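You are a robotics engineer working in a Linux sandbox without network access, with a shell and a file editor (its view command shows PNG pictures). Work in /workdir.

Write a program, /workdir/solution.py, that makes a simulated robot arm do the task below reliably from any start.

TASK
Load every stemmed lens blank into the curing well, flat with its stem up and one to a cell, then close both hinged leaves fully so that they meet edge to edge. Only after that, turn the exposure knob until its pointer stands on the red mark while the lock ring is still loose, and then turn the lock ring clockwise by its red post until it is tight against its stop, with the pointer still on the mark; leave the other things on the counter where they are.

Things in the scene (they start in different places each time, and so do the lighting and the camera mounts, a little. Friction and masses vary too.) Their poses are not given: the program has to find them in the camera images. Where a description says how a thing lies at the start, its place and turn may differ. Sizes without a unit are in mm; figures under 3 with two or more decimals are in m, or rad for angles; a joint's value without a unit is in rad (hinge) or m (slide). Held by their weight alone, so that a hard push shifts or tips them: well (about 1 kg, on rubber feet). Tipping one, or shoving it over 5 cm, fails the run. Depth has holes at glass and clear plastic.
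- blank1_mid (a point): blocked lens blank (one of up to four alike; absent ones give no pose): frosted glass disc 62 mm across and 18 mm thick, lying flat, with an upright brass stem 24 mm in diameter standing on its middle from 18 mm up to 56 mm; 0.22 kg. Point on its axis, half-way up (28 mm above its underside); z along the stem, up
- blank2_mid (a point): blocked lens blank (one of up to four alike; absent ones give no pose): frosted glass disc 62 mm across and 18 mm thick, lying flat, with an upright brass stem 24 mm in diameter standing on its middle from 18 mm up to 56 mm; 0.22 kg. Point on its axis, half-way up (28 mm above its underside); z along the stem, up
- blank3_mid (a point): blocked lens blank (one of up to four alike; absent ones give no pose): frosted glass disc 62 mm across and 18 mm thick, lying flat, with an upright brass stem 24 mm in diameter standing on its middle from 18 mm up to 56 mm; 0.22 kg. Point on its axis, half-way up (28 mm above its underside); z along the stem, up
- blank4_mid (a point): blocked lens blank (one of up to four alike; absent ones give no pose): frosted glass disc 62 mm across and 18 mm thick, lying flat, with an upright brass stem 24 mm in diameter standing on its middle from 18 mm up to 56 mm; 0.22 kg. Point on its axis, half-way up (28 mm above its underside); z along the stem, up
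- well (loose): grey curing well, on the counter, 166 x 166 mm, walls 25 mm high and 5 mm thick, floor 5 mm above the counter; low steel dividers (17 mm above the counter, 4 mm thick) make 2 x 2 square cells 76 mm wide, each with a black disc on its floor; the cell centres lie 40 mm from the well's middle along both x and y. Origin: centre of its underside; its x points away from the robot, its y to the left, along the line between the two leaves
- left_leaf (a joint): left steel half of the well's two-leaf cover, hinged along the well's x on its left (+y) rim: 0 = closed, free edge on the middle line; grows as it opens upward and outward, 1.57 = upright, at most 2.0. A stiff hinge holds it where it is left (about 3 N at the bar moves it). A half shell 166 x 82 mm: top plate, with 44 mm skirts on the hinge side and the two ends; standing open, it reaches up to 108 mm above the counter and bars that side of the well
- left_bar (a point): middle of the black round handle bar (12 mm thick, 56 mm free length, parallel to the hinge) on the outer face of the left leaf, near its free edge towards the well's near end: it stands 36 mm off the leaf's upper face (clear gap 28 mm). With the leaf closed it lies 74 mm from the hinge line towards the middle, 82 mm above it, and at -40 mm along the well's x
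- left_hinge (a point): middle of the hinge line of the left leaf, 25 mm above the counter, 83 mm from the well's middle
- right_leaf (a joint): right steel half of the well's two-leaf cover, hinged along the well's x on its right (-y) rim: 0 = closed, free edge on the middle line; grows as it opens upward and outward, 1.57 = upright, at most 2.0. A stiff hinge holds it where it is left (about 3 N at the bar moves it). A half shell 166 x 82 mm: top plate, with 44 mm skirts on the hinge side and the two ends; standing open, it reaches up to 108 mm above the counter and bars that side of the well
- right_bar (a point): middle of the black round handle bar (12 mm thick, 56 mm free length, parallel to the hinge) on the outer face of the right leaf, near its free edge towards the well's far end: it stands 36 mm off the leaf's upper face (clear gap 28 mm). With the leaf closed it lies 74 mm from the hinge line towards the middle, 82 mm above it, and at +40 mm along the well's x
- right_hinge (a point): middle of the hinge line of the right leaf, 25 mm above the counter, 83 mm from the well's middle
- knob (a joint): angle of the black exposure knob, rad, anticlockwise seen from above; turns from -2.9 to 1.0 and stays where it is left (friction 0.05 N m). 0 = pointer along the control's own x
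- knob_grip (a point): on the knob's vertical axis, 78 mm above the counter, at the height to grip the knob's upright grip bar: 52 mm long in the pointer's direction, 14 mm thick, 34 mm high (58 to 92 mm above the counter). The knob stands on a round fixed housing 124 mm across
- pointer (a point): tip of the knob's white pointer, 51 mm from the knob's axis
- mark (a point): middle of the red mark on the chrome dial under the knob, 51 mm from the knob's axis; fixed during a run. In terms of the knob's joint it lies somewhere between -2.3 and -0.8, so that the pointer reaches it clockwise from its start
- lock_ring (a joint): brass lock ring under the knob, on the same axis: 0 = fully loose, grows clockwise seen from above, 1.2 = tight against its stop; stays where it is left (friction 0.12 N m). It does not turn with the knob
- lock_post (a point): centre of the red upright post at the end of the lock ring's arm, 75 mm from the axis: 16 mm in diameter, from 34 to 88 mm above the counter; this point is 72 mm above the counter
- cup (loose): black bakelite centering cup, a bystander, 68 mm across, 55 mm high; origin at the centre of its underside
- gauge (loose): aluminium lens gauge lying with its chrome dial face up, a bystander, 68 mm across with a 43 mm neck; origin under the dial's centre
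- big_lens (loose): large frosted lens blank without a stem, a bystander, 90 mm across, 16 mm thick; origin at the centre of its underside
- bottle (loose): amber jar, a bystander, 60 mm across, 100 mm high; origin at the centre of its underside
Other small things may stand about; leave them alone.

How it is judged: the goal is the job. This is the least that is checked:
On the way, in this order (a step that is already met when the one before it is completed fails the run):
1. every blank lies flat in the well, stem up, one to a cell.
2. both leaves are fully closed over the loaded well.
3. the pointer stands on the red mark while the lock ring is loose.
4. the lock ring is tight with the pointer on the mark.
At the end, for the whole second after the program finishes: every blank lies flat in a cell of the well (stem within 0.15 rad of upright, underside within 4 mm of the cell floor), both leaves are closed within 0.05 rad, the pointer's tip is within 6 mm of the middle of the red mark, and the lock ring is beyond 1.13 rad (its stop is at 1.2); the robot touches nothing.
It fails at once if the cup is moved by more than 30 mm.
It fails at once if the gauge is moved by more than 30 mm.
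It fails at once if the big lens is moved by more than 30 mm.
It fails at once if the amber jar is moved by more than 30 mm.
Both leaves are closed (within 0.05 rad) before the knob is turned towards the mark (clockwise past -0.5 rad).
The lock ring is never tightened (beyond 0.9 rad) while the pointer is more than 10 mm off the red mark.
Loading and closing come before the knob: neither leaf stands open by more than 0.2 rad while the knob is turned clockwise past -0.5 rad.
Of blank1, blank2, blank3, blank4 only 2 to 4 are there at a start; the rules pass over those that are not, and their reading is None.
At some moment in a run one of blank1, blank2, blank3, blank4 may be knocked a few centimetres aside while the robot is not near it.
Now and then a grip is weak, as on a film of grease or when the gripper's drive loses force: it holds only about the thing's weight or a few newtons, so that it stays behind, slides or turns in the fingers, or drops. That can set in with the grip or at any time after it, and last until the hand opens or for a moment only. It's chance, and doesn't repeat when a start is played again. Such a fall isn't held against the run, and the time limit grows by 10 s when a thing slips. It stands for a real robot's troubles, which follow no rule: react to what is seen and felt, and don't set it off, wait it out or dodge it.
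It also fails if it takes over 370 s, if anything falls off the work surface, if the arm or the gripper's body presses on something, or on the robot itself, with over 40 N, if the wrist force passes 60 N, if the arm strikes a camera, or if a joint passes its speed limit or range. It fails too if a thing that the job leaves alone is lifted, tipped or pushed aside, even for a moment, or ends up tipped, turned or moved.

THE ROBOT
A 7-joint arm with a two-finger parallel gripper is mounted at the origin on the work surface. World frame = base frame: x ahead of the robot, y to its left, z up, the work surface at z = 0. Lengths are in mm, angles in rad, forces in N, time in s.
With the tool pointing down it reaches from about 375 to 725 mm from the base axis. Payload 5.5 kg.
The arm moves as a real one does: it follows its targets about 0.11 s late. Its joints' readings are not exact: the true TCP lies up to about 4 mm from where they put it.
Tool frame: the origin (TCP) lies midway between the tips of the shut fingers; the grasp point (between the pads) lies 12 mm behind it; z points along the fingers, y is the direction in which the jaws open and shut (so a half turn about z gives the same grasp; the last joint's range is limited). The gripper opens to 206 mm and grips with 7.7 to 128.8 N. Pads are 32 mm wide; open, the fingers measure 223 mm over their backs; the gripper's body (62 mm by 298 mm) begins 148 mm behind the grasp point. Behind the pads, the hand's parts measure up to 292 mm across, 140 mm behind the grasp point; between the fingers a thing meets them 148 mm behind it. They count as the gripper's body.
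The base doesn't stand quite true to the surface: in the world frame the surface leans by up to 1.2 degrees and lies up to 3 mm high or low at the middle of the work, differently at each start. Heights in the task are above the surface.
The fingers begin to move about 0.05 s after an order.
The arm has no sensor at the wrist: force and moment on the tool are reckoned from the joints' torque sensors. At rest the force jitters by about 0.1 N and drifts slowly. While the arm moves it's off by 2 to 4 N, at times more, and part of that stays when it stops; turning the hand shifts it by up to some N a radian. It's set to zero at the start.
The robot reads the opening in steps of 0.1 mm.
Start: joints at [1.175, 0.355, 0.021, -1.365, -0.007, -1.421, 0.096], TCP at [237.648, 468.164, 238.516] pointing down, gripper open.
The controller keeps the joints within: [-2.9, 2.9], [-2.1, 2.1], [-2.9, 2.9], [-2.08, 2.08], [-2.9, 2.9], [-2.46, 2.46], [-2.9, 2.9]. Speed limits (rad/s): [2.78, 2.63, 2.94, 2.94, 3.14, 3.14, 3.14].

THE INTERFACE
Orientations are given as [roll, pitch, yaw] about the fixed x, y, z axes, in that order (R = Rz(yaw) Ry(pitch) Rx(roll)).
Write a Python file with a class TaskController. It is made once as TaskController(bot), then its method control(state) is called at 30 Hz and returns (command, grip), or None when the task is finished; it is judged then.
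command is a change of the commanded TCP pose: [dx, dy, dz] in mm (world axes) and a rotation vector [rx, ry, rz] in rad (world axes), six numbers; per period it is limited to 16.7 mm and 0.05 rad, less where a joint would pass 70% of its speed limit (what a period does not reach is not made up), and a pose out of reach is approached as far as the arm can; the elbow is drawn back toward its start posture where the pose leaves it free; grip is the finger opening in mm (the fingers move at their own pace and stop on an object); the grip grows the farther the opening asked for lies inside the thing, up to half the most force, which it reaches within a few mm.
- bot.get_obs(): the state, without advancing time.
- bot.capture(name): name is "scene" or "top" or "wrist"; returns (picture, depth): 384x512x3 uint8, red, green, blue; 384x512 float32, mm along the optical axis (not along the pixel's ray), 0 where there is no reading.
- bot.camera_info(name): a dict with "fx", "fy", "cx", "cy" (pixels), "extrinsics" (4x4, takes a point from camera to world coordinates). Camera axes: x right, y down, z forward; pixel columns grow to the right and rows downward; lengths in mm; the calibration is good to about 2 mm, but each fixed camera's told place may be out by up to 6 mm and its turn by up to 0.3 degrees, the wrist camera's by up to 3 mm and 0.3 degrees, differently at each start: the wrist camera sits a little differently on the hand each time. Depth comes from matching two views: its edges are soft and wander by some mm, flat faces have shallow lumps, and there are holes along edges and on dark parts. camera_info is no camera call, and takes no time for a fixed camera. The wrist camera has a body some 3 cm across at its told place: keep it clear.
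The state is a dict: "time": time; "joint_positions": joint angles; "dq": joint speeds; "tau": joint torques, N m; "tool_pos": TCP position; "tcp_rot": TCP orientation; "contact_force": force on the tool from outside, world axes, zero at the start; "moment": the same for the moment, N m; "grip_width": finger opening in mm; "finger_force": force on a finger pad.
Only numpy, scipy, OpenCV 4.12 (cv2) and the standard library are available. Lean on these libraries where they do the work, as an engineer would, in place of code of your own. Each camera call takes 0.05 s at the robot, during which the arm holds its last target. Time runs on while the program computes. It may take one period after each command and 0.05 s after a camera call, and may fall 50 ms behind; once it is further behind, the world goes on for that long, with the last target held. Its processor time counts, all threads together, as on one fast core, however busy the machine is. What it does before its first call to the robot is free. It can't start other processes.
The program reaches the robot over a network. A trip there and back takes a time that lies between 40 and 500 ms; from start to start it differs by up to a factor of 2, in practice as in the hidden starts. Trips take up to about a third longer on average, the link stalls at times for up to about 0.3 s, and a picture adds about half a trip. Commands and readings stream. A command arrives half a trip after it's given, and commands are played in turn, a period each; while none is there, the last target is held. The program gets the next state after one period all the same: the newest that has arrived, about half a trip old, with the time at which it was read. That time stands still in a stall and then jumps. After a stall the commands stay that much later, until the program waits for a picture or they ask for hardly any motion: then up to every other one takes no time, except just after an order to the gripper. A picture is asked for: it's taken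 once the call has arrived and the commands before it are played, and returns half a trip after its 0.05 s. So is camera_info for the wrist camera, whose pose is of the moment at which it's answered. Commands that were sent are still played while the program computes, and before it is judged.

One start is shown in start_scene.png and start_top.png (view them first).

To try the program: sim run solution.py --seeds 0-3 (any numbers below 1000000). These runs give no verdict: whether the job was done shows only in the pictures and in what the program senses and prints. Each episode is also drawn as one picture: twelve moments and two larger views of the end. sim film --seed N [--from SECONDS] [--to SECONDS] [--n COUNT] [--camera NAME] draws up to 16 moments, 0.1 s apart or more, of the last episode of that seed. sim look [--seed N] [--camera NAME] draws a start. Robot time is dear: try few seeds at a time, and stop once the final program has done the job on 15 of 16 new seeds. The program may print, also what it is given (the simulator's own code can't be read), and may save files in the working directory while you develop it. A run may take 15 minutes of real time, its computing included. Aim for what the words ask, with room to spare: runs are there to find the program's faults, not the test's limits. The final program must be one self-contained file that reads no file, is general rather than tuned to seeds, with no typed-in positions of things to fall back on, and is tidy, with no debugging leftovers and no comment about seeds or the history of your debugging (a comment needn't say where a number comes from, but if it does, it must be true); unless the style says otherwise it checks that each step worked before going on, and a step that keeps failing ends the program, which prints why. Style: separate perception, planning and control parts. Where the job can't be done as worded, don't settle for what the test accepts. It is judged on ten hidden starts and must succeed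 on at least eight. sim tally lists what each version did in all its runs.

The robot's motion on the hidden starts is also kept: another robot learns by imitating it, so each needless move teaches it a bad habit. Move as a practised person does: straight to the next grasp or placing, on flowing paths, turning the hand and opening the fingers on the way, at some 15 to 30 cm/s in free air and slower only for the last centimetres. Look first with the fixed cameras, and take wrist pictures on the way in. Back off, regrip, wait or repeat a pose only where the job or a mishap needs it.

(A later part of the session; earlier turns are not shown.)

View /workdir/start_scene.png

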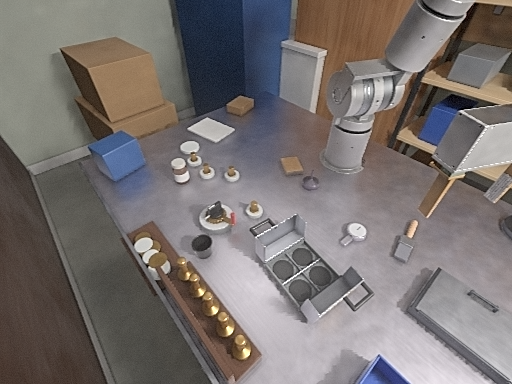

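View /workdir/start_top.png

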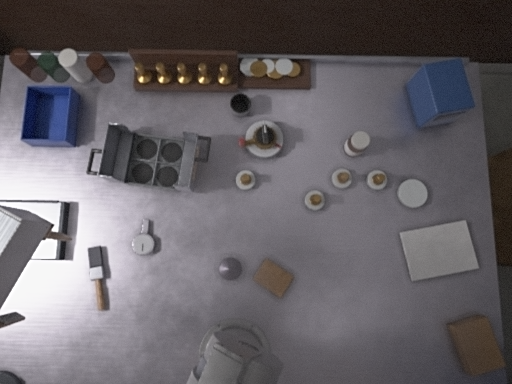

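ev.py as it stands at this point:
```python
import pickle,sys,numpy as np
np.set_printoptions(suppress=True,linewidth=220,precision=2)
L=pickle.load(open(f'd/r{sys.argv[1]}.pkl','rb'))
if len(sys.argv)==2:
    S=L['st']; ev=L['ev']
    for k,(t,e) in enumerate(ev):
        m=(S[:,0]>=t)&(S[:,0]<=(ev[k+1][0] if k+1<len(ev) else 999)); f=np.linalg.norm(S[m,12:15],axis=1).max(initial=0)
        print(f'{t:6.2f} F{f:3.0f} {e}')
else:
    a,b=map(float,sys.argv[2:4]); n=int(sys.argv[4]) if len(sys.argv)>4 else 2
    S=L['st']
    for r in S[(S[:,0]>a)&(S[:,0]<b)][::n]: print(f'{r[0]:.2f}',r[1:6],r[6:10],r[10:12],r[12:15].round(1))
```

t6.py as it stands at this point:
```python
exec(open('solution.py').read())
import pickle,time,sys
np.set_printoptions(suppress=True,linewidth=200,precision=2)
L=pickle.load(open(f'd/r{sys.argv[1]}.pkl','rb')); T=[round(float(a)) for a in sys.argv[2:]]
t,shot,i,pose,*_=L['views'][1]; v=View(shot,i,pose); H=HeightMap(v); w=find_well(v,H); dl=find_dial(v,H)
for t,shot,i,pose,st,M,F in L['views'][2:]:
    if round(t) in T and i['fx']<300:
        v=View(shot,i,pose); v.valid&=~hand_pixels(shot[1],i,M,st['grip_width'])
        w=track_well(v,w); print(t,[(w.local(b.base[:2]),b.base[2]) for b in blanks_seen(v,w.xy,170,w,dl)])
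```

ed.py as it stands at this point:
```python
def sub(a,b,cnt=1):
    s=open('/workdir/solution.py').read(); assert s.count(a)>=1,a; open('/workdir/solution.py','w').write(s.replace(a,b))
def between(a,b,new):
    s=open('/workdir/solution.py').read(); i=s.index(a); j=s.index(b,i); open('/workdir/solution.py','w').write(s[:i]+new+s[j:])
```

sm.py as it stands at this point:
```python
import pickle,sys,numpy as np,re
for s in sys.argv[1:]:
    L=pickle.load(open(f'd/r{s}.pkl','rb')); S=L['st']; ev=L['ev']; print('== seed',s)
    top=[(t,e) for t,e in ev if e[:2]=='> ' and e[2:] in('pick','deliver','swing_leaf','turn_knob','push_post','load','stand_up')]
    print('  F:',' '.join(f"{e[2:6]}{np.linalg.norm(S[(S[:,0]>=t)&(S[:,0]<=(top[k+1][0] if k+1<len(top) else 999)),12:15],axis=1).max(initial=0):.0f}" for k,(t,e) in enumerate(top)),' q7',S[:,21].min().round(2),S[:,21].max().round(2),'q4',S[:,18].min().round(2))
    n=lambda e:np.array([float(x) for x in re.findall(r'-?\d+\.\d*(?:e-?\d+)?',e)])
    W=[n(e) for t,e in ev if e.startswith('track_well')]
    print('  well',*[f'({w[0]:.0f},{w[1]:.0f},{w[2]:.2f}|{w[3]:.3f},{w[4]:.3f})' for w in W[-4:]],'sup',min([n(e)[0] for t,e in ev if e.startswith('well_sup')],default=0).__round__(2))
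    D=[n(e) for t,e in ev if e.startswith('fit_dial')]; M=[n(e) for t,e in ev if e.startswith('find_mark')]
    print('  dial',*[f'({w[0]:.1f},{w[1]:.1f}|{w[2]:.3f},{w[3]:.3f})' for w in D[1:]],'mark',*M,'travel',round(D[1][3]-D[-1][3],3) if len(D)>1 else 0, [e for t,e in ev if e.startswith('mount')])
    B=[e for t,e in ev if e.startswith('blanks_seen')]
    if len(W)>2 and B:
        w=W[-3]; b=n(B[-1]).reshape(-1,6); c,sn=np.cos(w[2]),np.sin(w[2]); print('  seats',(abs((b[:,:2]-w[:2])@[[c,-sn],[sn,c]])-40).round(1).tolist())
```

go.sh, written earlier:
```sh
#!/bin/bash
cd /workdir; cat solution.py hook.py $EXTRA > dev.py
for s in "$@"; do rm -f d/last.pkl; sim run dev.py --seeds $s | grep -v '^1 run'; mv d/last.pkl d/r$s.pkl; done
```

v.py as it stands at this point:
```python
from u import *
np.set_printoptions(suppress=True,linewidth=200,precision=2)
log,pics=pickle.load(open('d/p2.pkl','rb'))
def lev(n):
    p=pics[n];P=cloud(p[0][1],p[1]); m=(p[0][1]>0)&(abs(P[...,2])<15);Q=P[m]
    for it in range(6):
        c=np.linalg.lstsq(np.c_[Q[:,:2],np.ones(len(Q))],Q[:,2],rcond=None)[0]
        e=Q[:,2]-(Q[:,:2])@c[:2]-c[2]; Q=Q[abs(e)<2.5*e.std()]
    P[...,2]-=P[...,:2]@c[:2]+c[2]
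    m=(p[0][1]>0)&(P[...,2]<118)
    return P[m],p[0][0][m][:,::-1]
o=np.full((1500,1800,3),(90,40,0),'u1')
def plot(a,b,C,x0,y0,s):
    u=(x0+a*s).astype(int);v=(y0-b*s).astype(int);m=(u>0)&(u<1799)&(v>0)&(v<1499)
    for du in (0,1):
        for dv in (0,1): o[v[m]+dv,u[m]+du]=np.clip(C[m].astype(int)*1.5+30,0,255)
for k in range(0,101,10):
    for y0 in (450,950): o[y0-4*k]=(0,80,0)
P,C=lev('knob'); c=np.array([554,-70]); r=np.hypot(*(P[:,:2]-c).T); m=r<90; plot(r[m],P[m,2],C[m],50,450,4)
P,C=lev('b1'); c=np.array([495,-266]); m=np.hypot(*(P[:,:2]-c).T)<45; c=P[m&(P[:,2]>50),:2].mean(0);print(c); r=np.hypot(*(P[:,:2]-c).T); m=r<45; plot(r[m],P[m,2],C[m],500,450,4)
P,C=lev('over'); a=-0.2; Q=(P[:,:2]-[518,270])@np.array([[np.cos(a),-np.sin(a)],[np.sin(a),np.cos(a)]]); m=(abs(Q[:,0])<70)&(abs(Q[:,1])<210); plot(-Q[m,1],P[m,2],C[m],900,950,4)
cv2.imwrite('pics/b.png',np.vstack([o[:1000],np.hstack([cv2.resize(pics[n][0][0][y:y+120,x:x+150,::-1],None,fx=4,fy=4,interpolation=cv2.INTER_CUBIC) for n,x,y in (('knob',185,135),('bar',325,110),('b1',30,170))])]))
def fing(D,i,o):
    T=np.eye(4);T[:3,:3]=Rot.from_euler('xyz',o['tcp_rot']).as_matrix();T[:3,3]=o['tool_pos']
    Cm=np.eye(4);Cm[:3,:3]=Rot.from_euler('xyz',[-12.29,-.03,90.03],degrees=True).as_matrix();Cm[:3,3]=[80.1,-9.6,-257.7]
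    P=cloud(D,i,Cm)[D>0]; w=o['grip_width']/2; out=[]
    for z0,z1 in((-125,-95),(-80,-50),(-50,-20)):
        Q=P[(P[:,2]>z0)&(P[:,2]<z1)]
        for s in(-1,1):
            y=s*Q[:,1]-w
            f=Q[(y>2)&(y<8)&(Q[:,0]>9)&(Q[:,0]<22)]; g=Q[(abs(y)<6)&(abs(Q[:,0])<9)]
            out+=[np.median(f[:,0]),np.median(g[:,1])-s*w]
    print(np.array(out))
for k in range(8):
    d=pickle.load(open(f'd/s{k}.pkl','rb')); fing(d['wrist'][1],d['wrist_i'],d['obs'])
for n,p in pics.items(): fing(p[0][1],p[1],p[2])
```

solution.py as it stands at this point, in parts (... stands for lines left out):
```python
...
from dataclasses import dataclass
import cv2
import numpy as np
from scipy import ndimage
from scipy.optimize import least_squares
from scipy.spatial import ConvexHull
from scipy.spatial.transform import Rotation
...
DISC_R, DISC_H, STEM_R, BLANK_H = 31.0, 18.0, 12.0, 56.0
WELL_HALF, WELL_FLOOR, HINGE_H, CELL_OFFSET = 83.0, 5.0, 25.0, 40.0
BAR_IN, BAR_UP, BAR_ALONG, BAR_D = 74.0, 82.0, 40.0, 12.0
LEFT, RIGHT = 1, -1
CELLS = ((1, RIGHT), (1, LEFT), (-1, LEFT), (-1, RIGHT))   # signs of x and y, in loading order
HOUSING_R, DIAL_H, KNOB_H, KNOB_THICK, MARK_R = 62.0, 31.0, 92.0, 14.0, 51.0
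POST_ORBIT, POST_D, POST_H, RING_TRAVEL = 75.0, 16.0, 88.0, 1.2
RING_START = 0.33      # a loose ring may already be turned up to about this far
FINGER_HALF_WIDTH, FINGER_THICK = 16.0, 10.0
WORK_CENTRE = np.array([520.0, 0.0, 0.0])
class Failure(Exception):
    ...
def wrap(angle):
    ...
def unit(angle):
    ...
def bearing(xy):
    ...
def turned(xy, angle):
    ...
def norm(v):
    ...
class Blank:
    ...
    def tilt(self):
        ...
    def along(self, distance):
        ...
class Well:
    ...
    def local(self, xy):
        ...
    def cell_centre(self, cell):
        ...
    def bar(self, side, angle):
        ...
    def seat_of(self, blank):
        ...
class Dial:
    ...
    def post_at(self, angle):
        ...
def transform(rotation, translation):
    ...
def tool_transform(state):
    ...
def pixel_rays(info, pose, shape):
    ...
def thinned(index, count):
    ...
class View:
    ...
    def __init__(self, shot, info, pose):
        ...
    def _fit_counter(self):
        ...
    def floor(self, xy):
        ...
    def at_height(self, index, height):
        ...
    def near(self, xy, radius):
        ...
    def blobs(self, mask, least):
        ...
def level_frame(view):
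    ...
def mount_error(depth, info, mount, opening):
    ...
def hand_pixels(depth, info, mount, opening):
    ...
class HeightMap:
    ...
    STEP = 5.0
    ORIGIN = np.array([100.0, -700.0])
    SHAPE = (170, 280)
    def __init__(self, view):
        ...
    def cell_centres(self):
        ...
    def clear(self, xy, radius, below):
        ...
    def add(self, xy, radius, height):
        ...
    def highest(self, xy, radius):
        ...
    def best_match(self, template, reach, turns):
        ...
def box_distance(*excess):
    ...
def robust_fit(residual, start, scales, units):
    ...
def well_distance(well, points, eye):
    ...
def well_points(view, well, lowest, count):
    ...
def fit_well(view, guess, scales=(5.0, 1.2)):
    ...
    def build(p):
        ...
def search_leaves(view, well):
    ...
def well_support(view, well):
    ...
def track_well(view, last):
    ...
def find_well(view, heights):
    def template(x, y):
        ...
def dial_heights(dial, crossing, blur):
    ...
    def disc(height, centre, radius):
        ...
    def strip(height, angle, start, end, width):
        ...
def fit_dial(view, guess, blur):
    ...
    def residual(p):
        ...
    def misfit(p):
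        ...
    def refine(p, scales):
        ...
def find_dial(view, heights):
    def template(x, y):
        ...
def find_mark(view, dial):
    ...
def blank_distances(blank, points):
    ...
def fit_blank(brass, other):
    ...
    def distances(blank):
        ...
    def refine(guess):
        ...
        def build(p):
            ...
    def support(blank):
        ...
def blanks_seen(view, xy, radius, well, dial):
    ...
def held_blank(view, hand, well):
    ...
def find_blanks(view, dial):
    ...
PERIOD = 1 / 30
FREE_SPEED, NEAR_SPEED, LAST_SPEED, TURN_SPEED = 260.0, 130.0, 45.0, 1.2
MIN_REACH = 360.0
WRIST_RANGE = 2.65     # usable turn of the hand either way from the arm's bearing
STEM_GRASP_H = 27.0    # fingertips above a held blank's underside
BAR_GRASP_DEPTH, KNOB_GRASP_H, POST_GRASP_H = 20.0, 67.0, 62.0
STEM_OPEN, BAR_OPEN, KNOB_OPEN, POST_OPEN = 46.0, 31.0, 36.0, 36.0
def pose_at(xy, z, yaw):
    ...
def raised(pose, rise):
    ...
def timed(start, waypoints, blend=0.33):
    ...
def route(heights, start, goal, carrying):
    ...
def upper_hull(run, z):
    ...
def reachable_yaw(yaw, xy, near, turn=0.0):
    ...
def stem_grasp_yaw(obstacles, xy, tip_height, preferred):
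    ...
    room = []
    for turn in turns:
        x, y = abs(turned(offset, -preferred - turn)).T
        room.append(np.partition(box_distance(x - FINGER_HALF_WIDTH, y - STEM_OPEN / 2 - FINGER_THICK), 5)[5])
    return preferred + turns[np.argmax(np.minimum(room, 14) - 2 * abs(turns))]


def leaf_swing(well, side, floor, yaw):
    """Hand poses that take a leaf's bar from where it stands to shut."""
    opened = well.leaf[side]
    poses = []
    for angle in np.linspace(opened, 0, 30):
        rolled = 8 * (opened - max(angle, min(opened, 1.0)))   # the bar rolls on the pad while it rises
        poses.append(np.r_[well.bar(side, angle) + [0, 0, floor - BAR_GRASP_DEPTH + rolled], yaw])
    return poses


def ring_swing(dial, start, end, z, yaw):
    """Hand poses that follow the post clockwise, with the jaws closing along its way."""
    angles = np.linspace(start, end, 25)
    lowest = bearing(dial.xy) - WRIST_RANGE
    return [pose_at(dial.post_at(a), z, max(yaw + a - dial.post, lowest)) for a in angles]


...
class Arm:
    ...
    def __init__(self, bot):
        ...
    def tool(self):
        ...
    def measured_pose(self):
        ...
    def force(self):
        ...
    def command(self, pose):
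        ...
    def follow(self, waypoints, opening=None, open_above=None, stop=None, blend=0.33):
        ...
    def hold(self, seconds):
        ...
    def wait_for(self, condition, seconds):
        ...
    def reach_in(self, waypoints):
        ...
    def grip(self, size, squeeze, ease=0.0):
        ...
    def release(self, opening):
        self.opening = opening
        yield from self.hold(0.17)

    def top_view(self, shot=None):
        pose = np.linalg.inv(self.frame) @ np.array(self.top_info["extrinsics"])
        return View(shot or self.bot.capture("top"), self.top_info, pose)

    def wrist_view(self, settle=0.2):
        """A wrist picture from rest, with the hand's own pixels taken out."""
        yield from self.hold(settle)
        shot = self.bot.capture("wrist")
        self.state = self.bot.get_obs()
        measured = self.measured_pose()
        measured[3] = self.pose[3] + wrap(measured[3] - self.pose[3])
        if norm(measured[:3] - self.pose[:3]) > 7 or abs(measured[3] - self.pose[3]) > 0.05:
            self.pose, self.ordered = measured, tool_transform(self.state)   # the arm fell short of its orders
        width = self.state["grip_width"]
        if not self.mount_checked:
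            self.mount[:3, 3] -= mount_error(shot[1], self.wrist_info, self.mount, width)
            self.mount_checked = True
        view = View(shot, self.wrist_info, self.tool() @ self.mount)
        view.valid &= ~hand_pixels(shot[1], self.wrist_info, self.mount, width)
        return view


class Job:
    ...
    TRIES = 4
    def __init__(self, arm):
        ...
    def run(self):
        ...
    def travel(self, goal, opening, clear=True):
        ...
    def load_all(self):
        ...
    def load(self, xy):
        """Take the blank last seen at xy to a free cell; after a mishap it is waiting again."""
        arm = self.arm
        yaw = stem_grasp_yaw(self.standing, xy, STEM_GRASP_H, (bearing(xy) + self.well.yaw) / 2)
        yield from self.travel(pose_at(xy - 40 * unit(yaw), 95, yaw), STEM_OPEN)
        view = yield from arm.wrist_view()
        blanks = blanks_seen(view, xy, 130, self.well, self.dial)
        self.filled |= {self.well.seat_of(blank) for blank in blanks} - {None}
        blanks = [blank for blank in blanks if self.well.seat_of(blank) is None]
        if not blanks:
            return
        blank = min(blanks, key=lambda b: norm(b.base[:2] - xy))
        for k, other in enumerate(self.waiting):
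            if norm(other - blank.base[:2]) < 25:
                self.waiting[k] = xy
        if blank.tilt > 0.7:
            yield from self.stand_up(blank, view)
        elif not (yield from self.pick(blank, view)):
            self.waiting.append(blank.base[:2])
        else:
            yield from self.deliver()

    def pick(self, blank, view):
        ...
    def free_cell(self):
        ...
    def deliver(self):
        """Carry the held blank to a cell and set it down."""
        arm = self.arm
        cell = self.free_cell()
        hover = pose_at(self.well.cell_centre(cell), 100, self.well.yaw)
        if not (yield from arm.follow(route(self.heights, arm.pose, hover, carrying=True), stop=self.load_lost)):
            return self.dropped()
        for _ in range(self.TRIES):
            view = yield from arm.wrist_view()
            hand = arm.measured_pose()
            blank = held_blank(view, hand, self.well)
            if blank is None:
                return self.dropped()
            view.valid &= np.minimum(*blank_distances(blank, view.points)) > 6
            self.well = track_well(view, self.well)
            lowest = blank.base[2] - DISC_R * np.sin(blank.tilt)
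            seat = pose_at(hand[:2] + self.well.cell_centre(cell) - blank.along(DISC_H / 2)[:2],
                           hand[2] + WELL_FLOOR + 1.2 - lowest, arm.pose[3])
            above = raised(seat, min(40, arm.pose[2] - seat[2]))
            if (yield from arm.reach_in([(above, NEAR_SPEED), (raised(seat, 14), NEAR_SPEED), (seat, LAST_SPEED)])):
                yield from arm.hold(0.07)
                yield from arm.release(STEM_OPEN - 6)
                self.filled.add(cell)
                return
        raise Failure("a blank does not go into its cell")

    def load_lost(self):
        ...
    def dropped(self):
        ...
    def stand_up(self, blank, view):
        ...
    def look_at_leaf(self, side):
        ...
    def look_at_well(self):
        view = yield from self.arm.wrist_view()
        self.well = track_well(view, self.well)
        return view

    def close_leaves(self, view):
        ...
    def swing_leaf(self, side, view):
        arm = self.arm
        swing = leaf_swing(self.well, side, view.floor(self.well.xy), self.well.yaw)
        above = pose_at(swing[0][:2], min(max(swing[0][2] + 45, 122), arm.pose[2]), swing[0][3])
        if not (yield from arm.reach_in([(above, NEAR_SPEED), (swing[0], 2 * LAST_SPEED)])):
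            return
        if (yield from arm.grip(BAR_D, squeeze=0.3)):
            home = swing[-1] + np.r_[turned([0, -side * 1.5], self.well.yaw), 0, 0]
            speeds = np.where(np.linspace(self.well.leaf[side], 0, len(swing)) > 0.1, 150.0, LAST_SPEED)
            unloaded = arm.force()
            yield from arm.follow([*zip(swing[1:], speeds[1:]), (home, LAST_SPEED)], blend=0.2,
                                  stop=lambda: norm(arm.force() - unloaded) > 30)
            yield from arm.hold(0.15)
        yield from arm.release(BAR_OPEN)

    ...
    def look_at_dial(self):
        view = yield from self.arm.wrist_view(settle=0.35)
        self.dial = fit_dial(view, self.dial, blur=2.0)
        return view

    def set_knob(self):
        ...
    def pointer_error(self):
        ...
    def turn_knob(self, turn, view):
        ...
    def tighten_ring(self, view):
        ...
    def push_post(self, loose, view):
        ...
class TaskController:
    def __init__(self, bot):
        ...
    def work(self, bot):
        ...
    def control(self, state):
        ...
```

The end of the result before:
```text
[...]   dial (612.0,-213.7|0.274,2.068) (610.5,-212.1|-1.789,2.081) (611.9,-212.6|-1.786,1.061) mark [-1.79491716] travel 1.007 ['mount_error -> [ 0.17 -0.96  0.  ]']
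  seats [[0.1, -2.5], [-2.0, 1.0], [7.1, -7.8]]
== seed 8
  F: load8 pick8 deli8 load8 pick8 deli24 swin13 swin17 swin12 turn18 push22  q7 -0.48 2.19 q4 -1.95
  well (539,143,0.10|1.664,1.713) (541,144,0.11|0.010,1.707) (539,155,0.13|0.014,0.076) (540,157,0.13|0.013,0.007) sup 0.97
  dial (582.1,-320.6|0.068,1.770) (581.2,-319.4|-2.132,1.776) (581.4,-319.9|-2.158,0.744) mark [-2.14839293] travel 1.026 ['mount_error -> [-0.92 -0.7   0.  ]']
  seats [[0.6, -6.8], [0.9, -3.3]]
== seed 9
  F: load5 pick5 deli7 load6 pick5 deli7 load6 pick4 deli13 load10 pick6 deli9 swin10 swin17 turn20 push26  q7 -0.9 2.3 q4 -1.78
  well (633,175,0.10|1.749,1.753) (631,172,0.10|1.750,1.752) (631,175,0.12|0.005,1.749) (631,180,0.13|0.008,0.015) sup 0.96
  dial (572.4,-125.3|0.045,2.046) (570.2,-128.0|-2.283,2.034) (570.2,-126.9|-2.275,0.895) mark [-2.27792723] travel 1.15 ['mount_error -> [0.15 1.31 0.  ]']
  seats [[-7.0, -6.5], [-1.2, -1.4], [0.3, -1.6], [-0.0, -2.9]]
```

```bash
cd /workdir; for s in 3 8 7 9; do T=$(python3 ev.py $s | grep track_well | awk '{print $1}' | head -n -2); python3 t6.py $s $T | sed 's/array//g;s/np.float64//g' | cut -c1-220; echo; done; t=$(python3 ev.py 8 | grep '> swing' | awk 'NR==2{print $1}'); python3 ev.py 8 $(python3 -c "print($t+1.0,$t+4.0)") 2
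```

```text
10.1417 [(([-40.84,  38.69]), (75.19103930701553))]
20.1833 [(([-42.3 , -41.97]), (75.13302681349693)), (([-40.17,  39.89]), (5.210406795651032))]
23.7167 [(([-39.09, -43.75]), (5.057087759932614)), (([-40.29,  38.1 ]), (5.361631825305722))]
29.775 [(([-39.03, -42.7 ]), (5.208074579501048))]

10.2333 [(([-33.67,  39.29]), (79.39186979687835))]
20.75 [(([-39.67, -44.84]), (81.7455509657392)), (([-39.97,  37.6 ]), (5.337139601068181))]
24.3667 [(([-38.02, -33.25]), (5.366624341061772)), (([-39.41,  36.69]), (5.484322547911265))]
30.35 [(([-37.77, -32.9 ]), (5.401652062072728))]

8.5417 [(([41.72, 39.64]), (73.81170244491739))]
19.3667 [(([-38.25,  38.88]), (74.40996172321451)), (([37.63, 42.24]), (5.335023234421264))]
30.2667 [(([-40.8 , -47.02]), (74.5238808627124)), (([37.86, 41.03]), (5.291851475113116)), (([-42.44,  40.38]), (5.354372038096535))]
33.7083 [(([-40.08, -37.41]), (5.138432020908109)), (([37.94, 40.99]), (5.226102637073062)), (([-47.21,  32.06]), (5.350277260491563))]

8.2583 [(([ 48.08, -37.56]), (77.75750455705506))]
17.8667 [(([37.21, 43.13]), (79.27911054858973)), (([ 41.05, -39.38]), (5.192818803460071))]
28.075 [(([-39.95,  41.1 ]), (80.24333878213082)), (([ 40.72, -38.78]), (5.28857513024079)), (([39.47, 38.52]), (5.347026211255155))]
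39.0167 [(([-42.52, -47.37]), (79.00843148104155)), (([40.87, 39.16]), (5.271347329098848)), (([ 41.06, -37.87]), (5.490044712864673)), (([-39.71,  37.53]), (5.31362978152238))]
42.8167 [(([ 32.98, -33.34]), (5.537664018100422)), (([-38.81, -38.68]), (5.393313696919076)), (([40.28, 38.46]), (5.378791123000546)), (([-39.97,  37.02]), (5.282345548635426))]

31.38 [600.53 -24.62  82.33   0.11  31.  ] [599.85 -23.99 111.05   0.11] [31.03  0.  ] [-1.5  4.1  0.5]
31.44 [600.53 -24.62  76.43   0.11  31.  ] [601.61 -24.18 106.08   0.11] [31.03  0.  ] [-0.6  2.9  1.1]
31.51 [600.53 -24.62  71.15   0.11  31.  ] [601.12 -24.08 100.28   0.11] [31.03  0.  ] [-0.4  4.   1. ]
31.57 [600.53 -24.62  67.18   0.11  31.  ] [599.99 -24.03  94.     0.11] [31.03  0.  ] [-1.   3.9  0.7]
31.64 [600.53 -24.62  64.86   0.11  31.  ] [599.51 -23.94  87.66   0.11] [31.03  0.  ] [-1.7  5.   1.1]
31.71 [600.53 -24.62  63.95   0.11  31.  ] [599.76 -23.84  81.48   0.11] [31.03  0.  ] [-0.6  4.6  0.8]
31.77 [600.53 -24.62  63.78   0.11  31.  ] [600.18 -23.72  75.55   0.11] [31.03  0.  ] [-0.1  4.2  0.3]
31.84 [600.53 -24.62  63.77   0.11  11.7 ] [600.23 -23.63  70.23   0.11] [31.03  0.  ] [-1.1  3.7 -0.2]
31.91 [600.53 -24.62  63.77   0.11  11.7 ] [599.91 -23.58  66.13   0.11] [31.03  0.  ] [-1.   2.8 -0.5]
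31.98 [600.53 -24.62  63.77   0.11  11.7 ] [599.64 -23.54  63.79   0.11] [31.03  0.  ] [-0.7  3.3 -0.9]
32.04 [600.53 -24.62  63.77   0.11  11.7 ] [599.85 -23.58  63.18   0.11] [31.03  0.  ] [-1.1  3.7 -0.3]
32.11 [600.53 -24.62  63.77   0.11  11.7 ] [600.22 -23.94  63.23   0.11] [29.21  0.  ] [-1.   3.5 -0.2]
32.17 [600.53 -24.62  63.77   0.11  11.7 ] [600.33 -24.13  63.25   0.11] [17.98  0.  ] [-1.1  3.7 -0.4]
32.24 [600.53 -24.62  63.77   0.11  11.7 ] [600.58 -24.82  63.34   0.11] [13.27  2.33] [ 0.  -0.  -0.4]
32.31 [600.49 -24.22  64.37   0.11  11.7 ] [600.65 -25.27  63.4    0.11] [12.09  2.92] [ 0.5 -1.5  0.1]
32.38 [600.23 -21.98  67.58   0.11  11.7 ] [600.65 -25.45  63.4    0.11] [11.88  3.07] [0.5 0.7 0. ]
32.44 [599.7  -17.2   73.94   0.11  11.7 ] [600.65 -25.53  63.39   0.11] [11.77  3.95] [ 0.2  3.8 -0.5]
32.51 [598.99 -10.87  81.45   0.11  11.7 ] [600.64 -25.57  63.38   0.11] [11.77  4.13] [-0.3  6.4 -0.9]
32.57 [598.2   -3.88  88.52   0.11  11.7 ] [600.61 -25.62  63.37   0.11] [11.77  4.15] [ 0.1  7.6 -1.4]
32.64 [597.35   3.66  94.99   0.11  11.7 ] [600.6  -25.61  63.47   0.11] [11.77  4.05] [-1.4  6.3 -5.5]
32.71 [596.45  11.72 100.8    0.11  11.7 ] [599.53 -24.94  65.17   0.1 ] [11.77  4.4 ] [ 2.7  0.7 -4.9]
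32.77 [595.49  20.22 105.91   0.11  11.7 ] [596.15 -22.09  70.21   0.1 ] [11.77  6.1 ] [ 1.1  0.5 -6.5]
32.84 [594.49  29.14 110.25   0.11  11.7 ] [594.91 -15.67  78.45   0.1 ] [11.88  7.13] [-2.5  1.2 -7.9]
32.91 [593.44  38.44 113.6    0.11  11.7 ] [595.77  -6.54  87.71   0.1 ] [11.88  5.77] [-3.3  3.1 -7.2]
32.98 [592.36  48.07 115.85   0.11  11.7 ] [597.12   3.27  96.14   0.11] [11.88  5.08] [-2.6  4.1 -6.4]
33.04 [591.25  57.9  117.06   0.11  11.7 ] [597.33  12.8  102.88   0.11] [11.77  5.17] [-1.4  3.8 -6. ]
33.11 [590.14  67.8  117.36   0.11  11.7 ] [596.35  22.03 107.89   0.11] [11.77  5.23] [-0.6  3.2 -6.5]
33.17 [589.03  77.69 116.75   0.11  11.7 ] [595.15  31.19 111.64   0.11] [11.77  5.28] [ 0.4  2.  -5.8]
33.24 [587.93  87.48 115.25   0.11  11.7 ] [593.95  40.48 114.47   0.11] [11.77  5.32] [ 0.5  0.9 -6.3]
33.31 [586.84  97.1  112.87   0.11  11.7 ] [592.74  50.03 116.36   0.11] [11.88  5.35] [ 0.6  1.2 -5.9]
33.38 [585.79 106.46 109.61   0.11  11.7 ] [591.64  59.77 117.36   0.11] [11.88  5.39] [ 0.8 -0.  -0.7]
33.44 [584.78 115.48 105.53   0.11  11.7 ] [590.61  69.41 117.73   0.11] [11.88  5.36] [-1.6 -0.   3. ]
33.51 [583.87 123.55 101.07   0.11  11.7 ] [589.45  79.38 117.62   0.11] [11.88  5.35] [-0.9  0.2 -6.8]
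33.58 [583.22 129.34  97.38   0.11  11.7 ] [588.18  89.3  117.53   0.11] [11.77  5.36] [-0.2 -0.6 -6.1]
33.64 [582.84 132.74  94.94   0.11  11.7 ] [587.52  99.01 116.79   0.11] [11.88  7.66] [-1.6 -1.8 -4.7]
33.71 [582.57 135.14  93.05   0.11  11.7 ] [587.23 108.66 114.03   0.11] [11.88  8.08] [-5.5  2.4  9.6]
33.77 [582.31 137.44  91.22   0.11  11.7 ] [586.06 118.26 109.63   0.11] [11.88  7.83] [-3.8  5.7 15.4]
33.84 [582.07 139.51  89.88   0.11  11.7 ] [584.95 127.   104.88   0.11] [11.88  7.4 ] [-2.1  9.2 13. ]
33.91 [581.93 140.76  89.33   0.11  11.7 ] [583.99 133.58 100.8    0.12] [11.88  6.98] [-0.7  9.5 11.4]
33.98 [581.89 141.11  89.25   0.11  11.7 ] [583.43 137.62  97.93   0.12] [11.88  7.01] [-0.8  9.3 12.1]
34.04 [581.89 141.13  89.25   0.11  11.7 ] [583.16 140.06  96.02   0.12] [11.88  7.34] [-3.1 10.4 13.3]
34.11 [581.89 141.13  89.25   0.11  11.7 ] [582.91 141.99  94.53   0.12] [11.88  7.5 ] [-3.2  9.9 12.1]
34.17 [581.89 141.13  89.25   0.11  31.  ] [582.63 143.58  93.29   0.12] [11.88  7.45] [-2.3  8.2  9.3]
34.24 [581.89 141.13  89.25   0.11  31.  ] [582.5  144.42  92.6    0.12] [11.88  7.36] [-1.9  8.   9.1]
34.31 [581.89 141.13  89.25   0.11  31.  ] [582.47 144.67  92.42   0.12] [11.88  7.34] [-1.8  7.5  8.6]
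```

```bash
cd /workdir; python3 - <<'E'
from ed import *
between("def leaf_swing","def ring_swing",'''def leaf_swing(well, side, floor, yaw):
    """Hand poses that take a leaf's bar from where it stands to shut.

    The pads slide up the bar while it rises and down it once it is over the hinge, so that their
    friction helps the leaf along."""
    angles = np.linspace(well.leaf[side], 0, 30)
    slide = np.interp(angles, [0.2, 1.0, 1.2, 2.0], [3, 8, 8, 0])
    return [np.r_[well.bar(side, angle) + [0, 0, floor - BAR_GRASP_DEPTH + rise], yaw]
            for angle, rise in zip(angles, slide - slide[0])]


''')
between("        if (yield from arm.grip(BAR_D","        yield from arm.release(BAR_OPEN)",'''        arm.opening = BAR_D + 0.5     # a loose hold lets the bar turn, so that the light well stays put
        yield from arm.hold(0.1)
        home = swing[-1] + np.r_[turned([0, -side * 2.5], self.well.yaw), 0, 0]
        speeds = np.where(np.linspace(self.well.leaf[side], 0, len(swing)) > 0.12, 150.0, LAST_SPEED)
        unloaded = arm.force()
        yield from arm.follow([*zip(swing[1:], speeds[1:]), (home, LAST_SPEED)], blend=0.2,
                              stop=lambda: norm(arm.force() - unloaded) > 30)
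        yield from arm.hold(0.15)
''')
sub("def wrist_view(self, settle=0.2)","def wrist_view(self, settle=0.33)")
sub("self.arm.wrist_view(settle=0.35)","self.arm.wrist_view()")
sub("view = yield from arm.wrist_view()\n        blanks =","view = yield from arm.wrist_view(settle=0.2)\n        blanks =")
E
cat > x_drop.py <<'E'
_D=dict(n=0,k=None,left=0,times=[0.25,1.6,2.4,2.9,1.0,2.0])
_del=Job.deliver
def _deliver(s):
    if _D['n']%2==0 and _D['times']: _D['k']=int(_D['times'].pop(0)*30)
    _D['n']+=1
    return (yield from _del(s))
Job.deliver=_deliver
_c2=TaskController.control
def _ctl2(s,st):
    r=_c2(s,st)
    if r is None: return r
    if _D['k'] is not None:
        _D['k']-=1
        if _D['k']<=0: _D['k']=None; _D['left']=9; _ev('FORCED DROP'); print('forced drop',st['time'],s.arm.pose)
    if _D['left']>0: _D['left']-=1; return r[0],max(r[1],26)
    return r
TaskController.control=_ctl2
E
./go.sh 8; python3 sm.py 8; EXTRA=x_drop.py ./go.sh 4; python3 sm.py 4; python3 ev.py 4 | grep -e DROP -e blanks_seen -e held -e '> load' | cut -c1-250
```

```text
seed 8: ran (52.93 s, 1.33 s of it while the program computed)
  peaks (forces smoothed over 0.04 s; joint_speed as a share of its limit): {'wrist_N': 18.2, 'joint_speed': 0.36}
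  printed:
    done
    trip 0.18 loads 2 swings 2 turns 1 pushes 1 false []
seed 8 drawn, picture: /workdir/pics/film_22_8.png
== seed 8
  F: load8 pick7 deli8 load9 pick7 deli9 swin15 swin11 turn15 push23  q7 -0.48 2.19 q4 -1.95
  well (541,148,0.10|1.675,1.720) (539,142,0.09|1.664,1.713) (541,146,0.12|0.006,1.708) (538,146,0.12|0.010,0.008) sup 0.97
  dial (582.5,-320.0|0.070,1.773) (580.6,-319.5|-2.134,1.768) (581.3,-319.8|-2.153,0.732) mark [-2.14549259] travel 1.041 ['mount_error -> [-0.91 -0.7   0.  ]']
  seats [[-3.6, -6.6], [-1.3, -0.2]]
seed 4: ran (85.4 s, 1.44 s of it while the program computed)
  peaks (forces smoothed over 0.04 s; joint_speed as a share of its limit): {'wrist_N': 23.1, 'joint_speed': 0.42}
  printed:
    forced drop 5.9667 [558.41 -66.64  35.53  -0.14]
    a blank slipped out of the fingers
    forced drop 20.45 [594.31   8.65 100.    -0.23]
    a blank slipped out of the fingers
    forced drop 36.1917 [351.12 118.51 100.    -0.21]
    a blank slipped out of the fingers
    forced drop 52.3083 [447.52 249.3  105.83  -0.16]
    a blank slipped out of the fingers
    done
    trip 0.14 loads 8 swings 3 turns 1 pushes 1 false []
seed 4 drawn, picture: /workdir/pics/film_23_4.png
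== seed 4
  F: load5 pick5 deli5 load9 pick5 deli8 load8 pick6 deli7 load8 pick6 deli7 load9 pick6 deli12 load9 pick5 deli6 load9 pick6 deli7 load5 swin12 swin10 swin8 turn24 push18  q7 -0.29 2.03 q4 -2.07
  well (507,281,-0.16|1.702,1.788) (504,281,-0.14|-0.003,1.792) (504,285,-0.13|-0.002,0.030) (505,285,-0.14|-0.003,0.001) sup 0.97
  dial (634.8,-183.4|0.090,2.049) (634.5,-182.0|-1.419,2.058) (635.7,-183.2|-1.405,1.133) mark [-1.41971478] travel 0.916 ['mount_error -> [ 1.27 -0.16  0.  ]']
  seats [[0.6, -1.2], [-7.7, -4.9], [3.7, -1.2], [-4.2, 0.6]]
  0.00 F  5 > load
  3.80 F  0 blanks_seen -> [Blank(base=([558.5 , -66.61,  -0.11]), axis=([-0., -0.,  1.]))]
  5.97 F  5 FORCED DROP
  6.76 F  9 > load
  8.24 F  0 blanks_seen -> [Blank(base=([557.13, -67.59,  -0.11]), axis=([-0.  , -0.01,  1.  ]))]
 12.87 F  0 held_blank -> Blank(base=([540.34, 238.11,  76.24]), axis=([-0.01, -0.  ,  1.  ]))
 14.32 F  8 > load
 17.18 F  0 blanks_seen -> [Blank(base=([ 355.95, -275.46,   -0.04]), axis=([ 0.01, -0.01,  1.  ])), Blank(base=([ 408.98, -174.08,   -0.02]), axis=([-0.,  0.,  1.]))]
 20.45 F  5 FORCED DROP
 21.05 F  8 > load
 22.24 F  0 blanks_seen -> [Blank(base=([625.34,   8.68,   0.03]), axis=([ 0., -0.,  1.]))]
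 27.00 F  0 held_blank -> Blank(base=([549.44, 316.97,  75.49]), axis=([ 0., -0.,  1.]))
 28.53 F  9 > load
 32.03 F  0 blanks_seen -> [Blank(base=([ 566.58, -295.01,   -0.04]), axis=([-0., -0.,  1.]))]
 36.19 F  4 FORCED DROP
 36.83 F  9 > load
 38.23 F  0 blanks_seen -> [Blank(base=([321.33, 128.57,   0.08]), axis=([ 0., -0.,  1.]))]
 42.63 F  0 held_blank -> Blank(base=([470.05, 325.55,  73.04]), axis=([0.01, 0.  , 1.  ]))
 44.14 F  9 > load
 47.64 F  0 blanks_seen -> [Blank(base=([ 359.78, -273.41,   -0.16]), axis=([-0.  , -0.01,  1.  ]))]
 52.31 F  6 FORCED DROP
 53.20 F  0 held_blank -> None
 53.20 F  5 > load
 54.93 F  5 blanks_seen -> [Blank(base=([550.68, 314.12,   5.25]), axis=([-0.,  0.,  1.])), Blank(base=([473.67, 326.12,   5.3 ]), axis=([ 0.01, -0.  ,  1.  ])), Blank(base=([537.66, 235.8 ,   5.16]), axis=([ 0.01, -0.  ,  1.  ])), Blank(base=([466.7
 56.92 F  0 blanks_seen -> [Blank(base=([538.65, 237.  ,   5.26]), axis=([0.01, 0.01, 1.  ])), Blank(base=([466.93, 250.94,   5.2 ]), axis=([-0.01,  0.  ,  1.  ])), Blank(base=([552.63, 313.39,   5.29]), axis=([-0.01,  0.  ,  1.  ])), Blank(base=([47
```

```bash
cd /workdir; for n in 1 2; do t=$(python3 ev.py 4 | grep '> swing' | awk "NR==$n{print \$1}"); python3 ev.py 4 $(python3 -c "print($t+2.0,$t+4.3)") 3; echo; done
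cat > pl.py <<'E'
exec(open('solution.py').read())
import pickle
ims=[]
for k in range(8):
    d=pickle.load(open(f'd/s{k}.pkl','rb')); i=d['top_i']
    F=level_frame(View(d['top'],i,i['extrinsics'])); pose=np.linalg.inv(F)@i['extrinsics']
    v=View(d['top'],i,pose); H=HeightMap(v); w=find_well(v,H); dl=find_dial(v,H); bs=find_blanks(v,dl)
    im=cv2.resize(cv2.applyColorMap(np.clip(H.grid*2,0,255).astype('u1'),cv2.COLORMAP_BONE),None,fx=3,fy=3)
    for b in bs: H.clear(b,39,68)
    p=np.array([237,468,238,1.1]); 
    def draw(W,c):
        P=np.array([q for q,_ in W]); cv2.polylines(im,[((P[:,:2]-H.ORIGIN)/5*3)[:,::-1].astype('i4')],False,c,1); return P
    for cell in CELLS[4-len(bs):]:
        bs.sort(key=lambda b:norm(b-p[:2])); b=bs.pop(0)
        draw(route(H,p,np.r_[b-[40,0],95,0],False),(255,150,0)); p=np.r_[w.cell_centre(cell),100,0]
        P=draw(route(H,np.r_[b,29,0],p,True),(0,0,255)); print(k,cell,round(norm(np.diff(P[:,:2],axis=0)).sum()/norm(b-p[:2]),2),P[:,2].max().round(),end=' | '); p[2]=33
    print(); ims.append(im[60:460,100:760][::-1,::-1])
cv2.imwrite('pics/b.png',np.vstack([np.hstack(ims[i:i+2]) for i in (0,2,4,6)]))
E
python3 pl.py
```

View /workdir/pics/b.png

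```text
58.95 [483.15 386.17 117.38  -0.16  12.5 ] [488.13 426.59 105.27  -0.15] [12.52  1.71] [-1.7  8.6  0.9]
59.05 [480.84 371.42 117.91  -0.16  12.5 ] [486.79 412.01 112.99  -0.15] [12.52  2.88] [ 1.6 10.9  5.5]
59.15 [478.54 356.73 116.41  -0.16  12.5 ] [483.89 395.7  117.83  -0.15] [12.52  1.85] [1.7 8.4 4.8]
59.25 [476.29 342.37 112.94  -0.16  12.5 ] [481.34 380.61 119.75  -0.16] [12.52  1.41] [2.6 8.3 4.4]
59.34 [474.13 328.57 107.59  -0.16  12.5 ] [478.9  366.63 119.61  -0.16] [12.52  1.13] [1.9 6.5 3.3]
59.45 [472.21 316.31 101.12  -0.16  12.5 ] [476.19 350.5  117.4   -0.16] [12.52  0.92] [1.6 6.7 2.3]
59.54 [471.05 308.94  96.54  -0.16  12.5 ] [474.06 337.33 113.84  -0.16] [12.52  0.79] [2.2 6.5 2. ]
59.65 [470.44 305.03  93.82  -0.16  12.5 ] [471.59 322.45 107.67  -0.16] [12.52  0.67] [2.7 6.4 1.9]
59.75 [469.88 301.48  91.11  -0.16  12.5 ] [469.28 310.31 101.23  -0.16] [12.52  0.69] [3.2 4.7 0.5]
59.85 [469.34 298.01  88.35  -0.16  12.5 ] [468.37 303.98  96.49  -0.16] [12.52  0.5 ] [0.7 3.5 0.8]
59.95 [468.83 294.77  86.61  -0.16  12.5 ] [469.51 303.06  93.87  -0.16] [12.52  0.49] [0.5 4.9 1.4]
60.05 [468.62 293.39  86.33  -0.16  12.5 ] [470.2  301.74  91.24  -0.15] [12.52  0.5 ] [1.4 5.9 1.8]
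60.15 [468.61 293.33  86.33  -0.16  12.5 ] [469.47 297.99  88.14  -0.15] [12.52  1.31] [ 4.3  6.5 -0.6]
60.25 [468.61 293.33  86.33  -0.16  12.5 ] [468.49 294.59  86.27  -0.16] [12.52  2.4 ] [ 3.7  8.2 -3.1]
60.35 [468.61 293.33  86.33  -0.16  31.  ] [467.98 293.24  86.23  -0.16] [12.52  2.26] [ 1.2  8.7 -3.5]
60.45 [468.61 293.33  86.36  -0.16  31.  ] [468.   293.29  86.36  -0.16] [12.52  1.97] [ 1.2  8.5 -2.7]
60.55 [468.61 293.33  87.67  -0.16  31.  ] [468.03 293.22  86.38  -0.16] [22.79  0.  ] [1.  4.3 1. ]
60.64 [468.61 293.33  93.33  -0.16  31.  ] [468.02 293.24  86.38  -0.16] [29.85  0.  ] [1.  4.5 0.9]
60.75 [468.62 293.12 105.26  -0.16  31.  ] [468.04 293.24  86.4   -0.16] [30.92  0.  ] [0.8 4.3 0.5]
60.85 [468.83 289.4  120.38  -0.16  31.  ] [468.49 293.28  87.62  -0.16] [31.03  0.  ] [ 1.4  4.5 -0.8]
60.95 [469.57 276.42 131.21  -0.16  31.  ] [467.18 291.63  94.26  -0.16] [31.03  0.  ] [ 0.5  3.3 -3.2]
61.05 [470.84 254.18 134.79  -0.16  31.  ] [468.13 290.71 108.37  -0.16] [31.03  0.  ] [ 0.6  4.2 -2.1]
61.15 [472.31 228.44 135.    -0.16  31.  ] [471.12 287.57 124.69  -0.16] [31.03  0.  ] [ 1.   5.6 -0.1]

64.49 [522.31 126.83  96.37  -0.14  12.5 ] [516.12 100.15  61.34  -0.14] [12.63  2.1 ] [ 5.  -3.5 -2.9]
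64.59 [523.98 138.55 105.49  -0.14  12.5 ] [515.77 107.78  71.36  -0.15] [12.63  3.4 ] [ 0.6 -4.4 -0.6]
64.69 [525.83 151.53 112.57  -0.14  12.5 ] [518.62 118.69  84.16  -0.15] [12.52  2.34] [-2.7 -1.3  0.1]
64.79 [527.83 165.56 117.2   -0.14  12.5 ] [520.92 130.51  95.1   -0.14] [12.52  2.33] [-0.9 -1.5  1.1]
64.89 [529.91 180.18 119.35  -0.14  12.5 ] [522.78 142.66 103.84  -0.14] [12.52  2.37] [-0.8 -3.   1.2]
64.99 [532.02 194.97 119.29  -0.14  12.5 ] [525.24 156.39 111.87  -0.14] [12.52  1.05] [-0.1  0.1 -3.4]
65.09 [534.11 209.62 117.22  -0.14  12.5 ] [528.7  170.91 118.91  -0.14] [12.52  1.07] [-0.8 -0.7 -1.2]
65.19 [536.14 223.88 113.21  -0.14  12.5 ] [531.54 185.83 121.45  -0.14] [12.52  1.31] [1.  0.1 3.3]
65.29 [538.09 237.5  107.36  -0.14  12.5 ] [533.76 200.5  120.11  -0.14] [12.52  1.08] [1.1 0.4 3.4]
65.39 [539.85 249.83 100.33  -0.14  12.5 ] [535.18 214.81 116.46  -0.14] [12.52  0.91] [-0.   1.2  1.7]
65.49 [540.95 257.6   95.17  -0.14  12.5 ] [536.56 228.57 111.46  -0.14] [12.52  0.79] [2.2 2.4 2.4]
65.59 [541.51 261.5   92.19  -0.14  12.5 ] [536.78 240.84 105.2   -0.14] [12.52  0.71] [1.8 1.3 1.5]
65.69 [542.   264.97  89.49  -0.14  12.5 ] [537.7  251.99  98.21  -0.14] [12.52  0.61] [-0.1  1.5  0.7]
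65.79 [542.44 268.    88.07  -0.14  12.5 ] [539.01 259.3   93.05  -0.14] [12.52  0.54] [0.9 2.1 0.6]
65.89 [542.58 269.01  87.94  -0.14  12.5 ] [539.99 262.22  90.61  -0.14] [12.52  0.73] [-1.   1.3  0.1]
65.99 [542.58 269.03  87.94  -0.14  12.5 ] [540.8  264.5   89.05  -0.14] [12.52  2.01] [-3.5 -0.4 -1.9]
66.09 [542.58 269.03  87.94  -0.14  31.  ] [541.45 266.8   87.96  -0.14] [12.52  2.61] [-1.7 -1.3 -3.2]
66.19 [542.58 269.03  87.94  -0.14  31.  ] [542.38 268.45  87.95  -0.14] [12.52  2.32] [-0.6 -1.1 -4.5]
66.29 [542.58 269.03  88.12  -0.14  31.  ] [542.61 268.81  88.04  -0.14] [12.84  0.9 ] [ 0.1  0.7 -1.9]
66.39 [542.58 269.03  90.54  -0.14  31.  ] [543.37 269.62  88.18  -0.14] [26.96  0.  ] [1.1 2.7 0.4]
66.49 [542.58 269.03  97.94  -0.14  31.  ] [543.35 269.91  88.2   -0.14] [30.5  0. ] [1.  2.8 0.4]
66.59 [542.58 269.03 109.63  -0.14  31.  ] [543.53 269.95  88.28  -0.14] [30.92  0.  ] [ 0.8  2.5 -0.1]
66.69 [542.58 269.03 121.93  -0.14  31.  ] [543.52 270.26  89.75  -0.14] [31.03  0.  ] [ 1.9  2.9 -1.4]

0 (1, 1) 1.01 137.0 | 0 (-1, 1) 1.23 100.0 | 0 (-1, -1) 1.02 137.0 | 
1 (-1, 1) 1.12 100.0 | 1 (-1, -1) 1.16 114.0 | 
2 (1, 1) 1.19 100.0 | 2 (-1, 1) 1.1 100.0 | 2 (-1, -1) 1.17 116.0 | 
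3 (-1, 1) 1.02 100.0 | 3 (-1, -1) 1.19 118.0 | 
4 (1, -1) 1.34 101.0 | 4 (1, 1) 1.21 100.0 | 4 (-1, 1) 1.19 100.0 | 4 (-1, -1) 1.15 123.0 | 
5 (1, -1) 1.27 100.0 | 5 (1, 1) 1.05 100.0 | 5 (-1, 1) 1.1 101.0 | 5 (-1, -1) 1.14 100.0 | 
6 (-1, 1) 1.37 100.0 | 6 (-1, -1) 1.16 130.0 | 
7 (1, 1) 1.3 100.0 | 7 (-1, 1) 1.16 100.0 | 7 (-1, -1) 1.12 139.0 |
```

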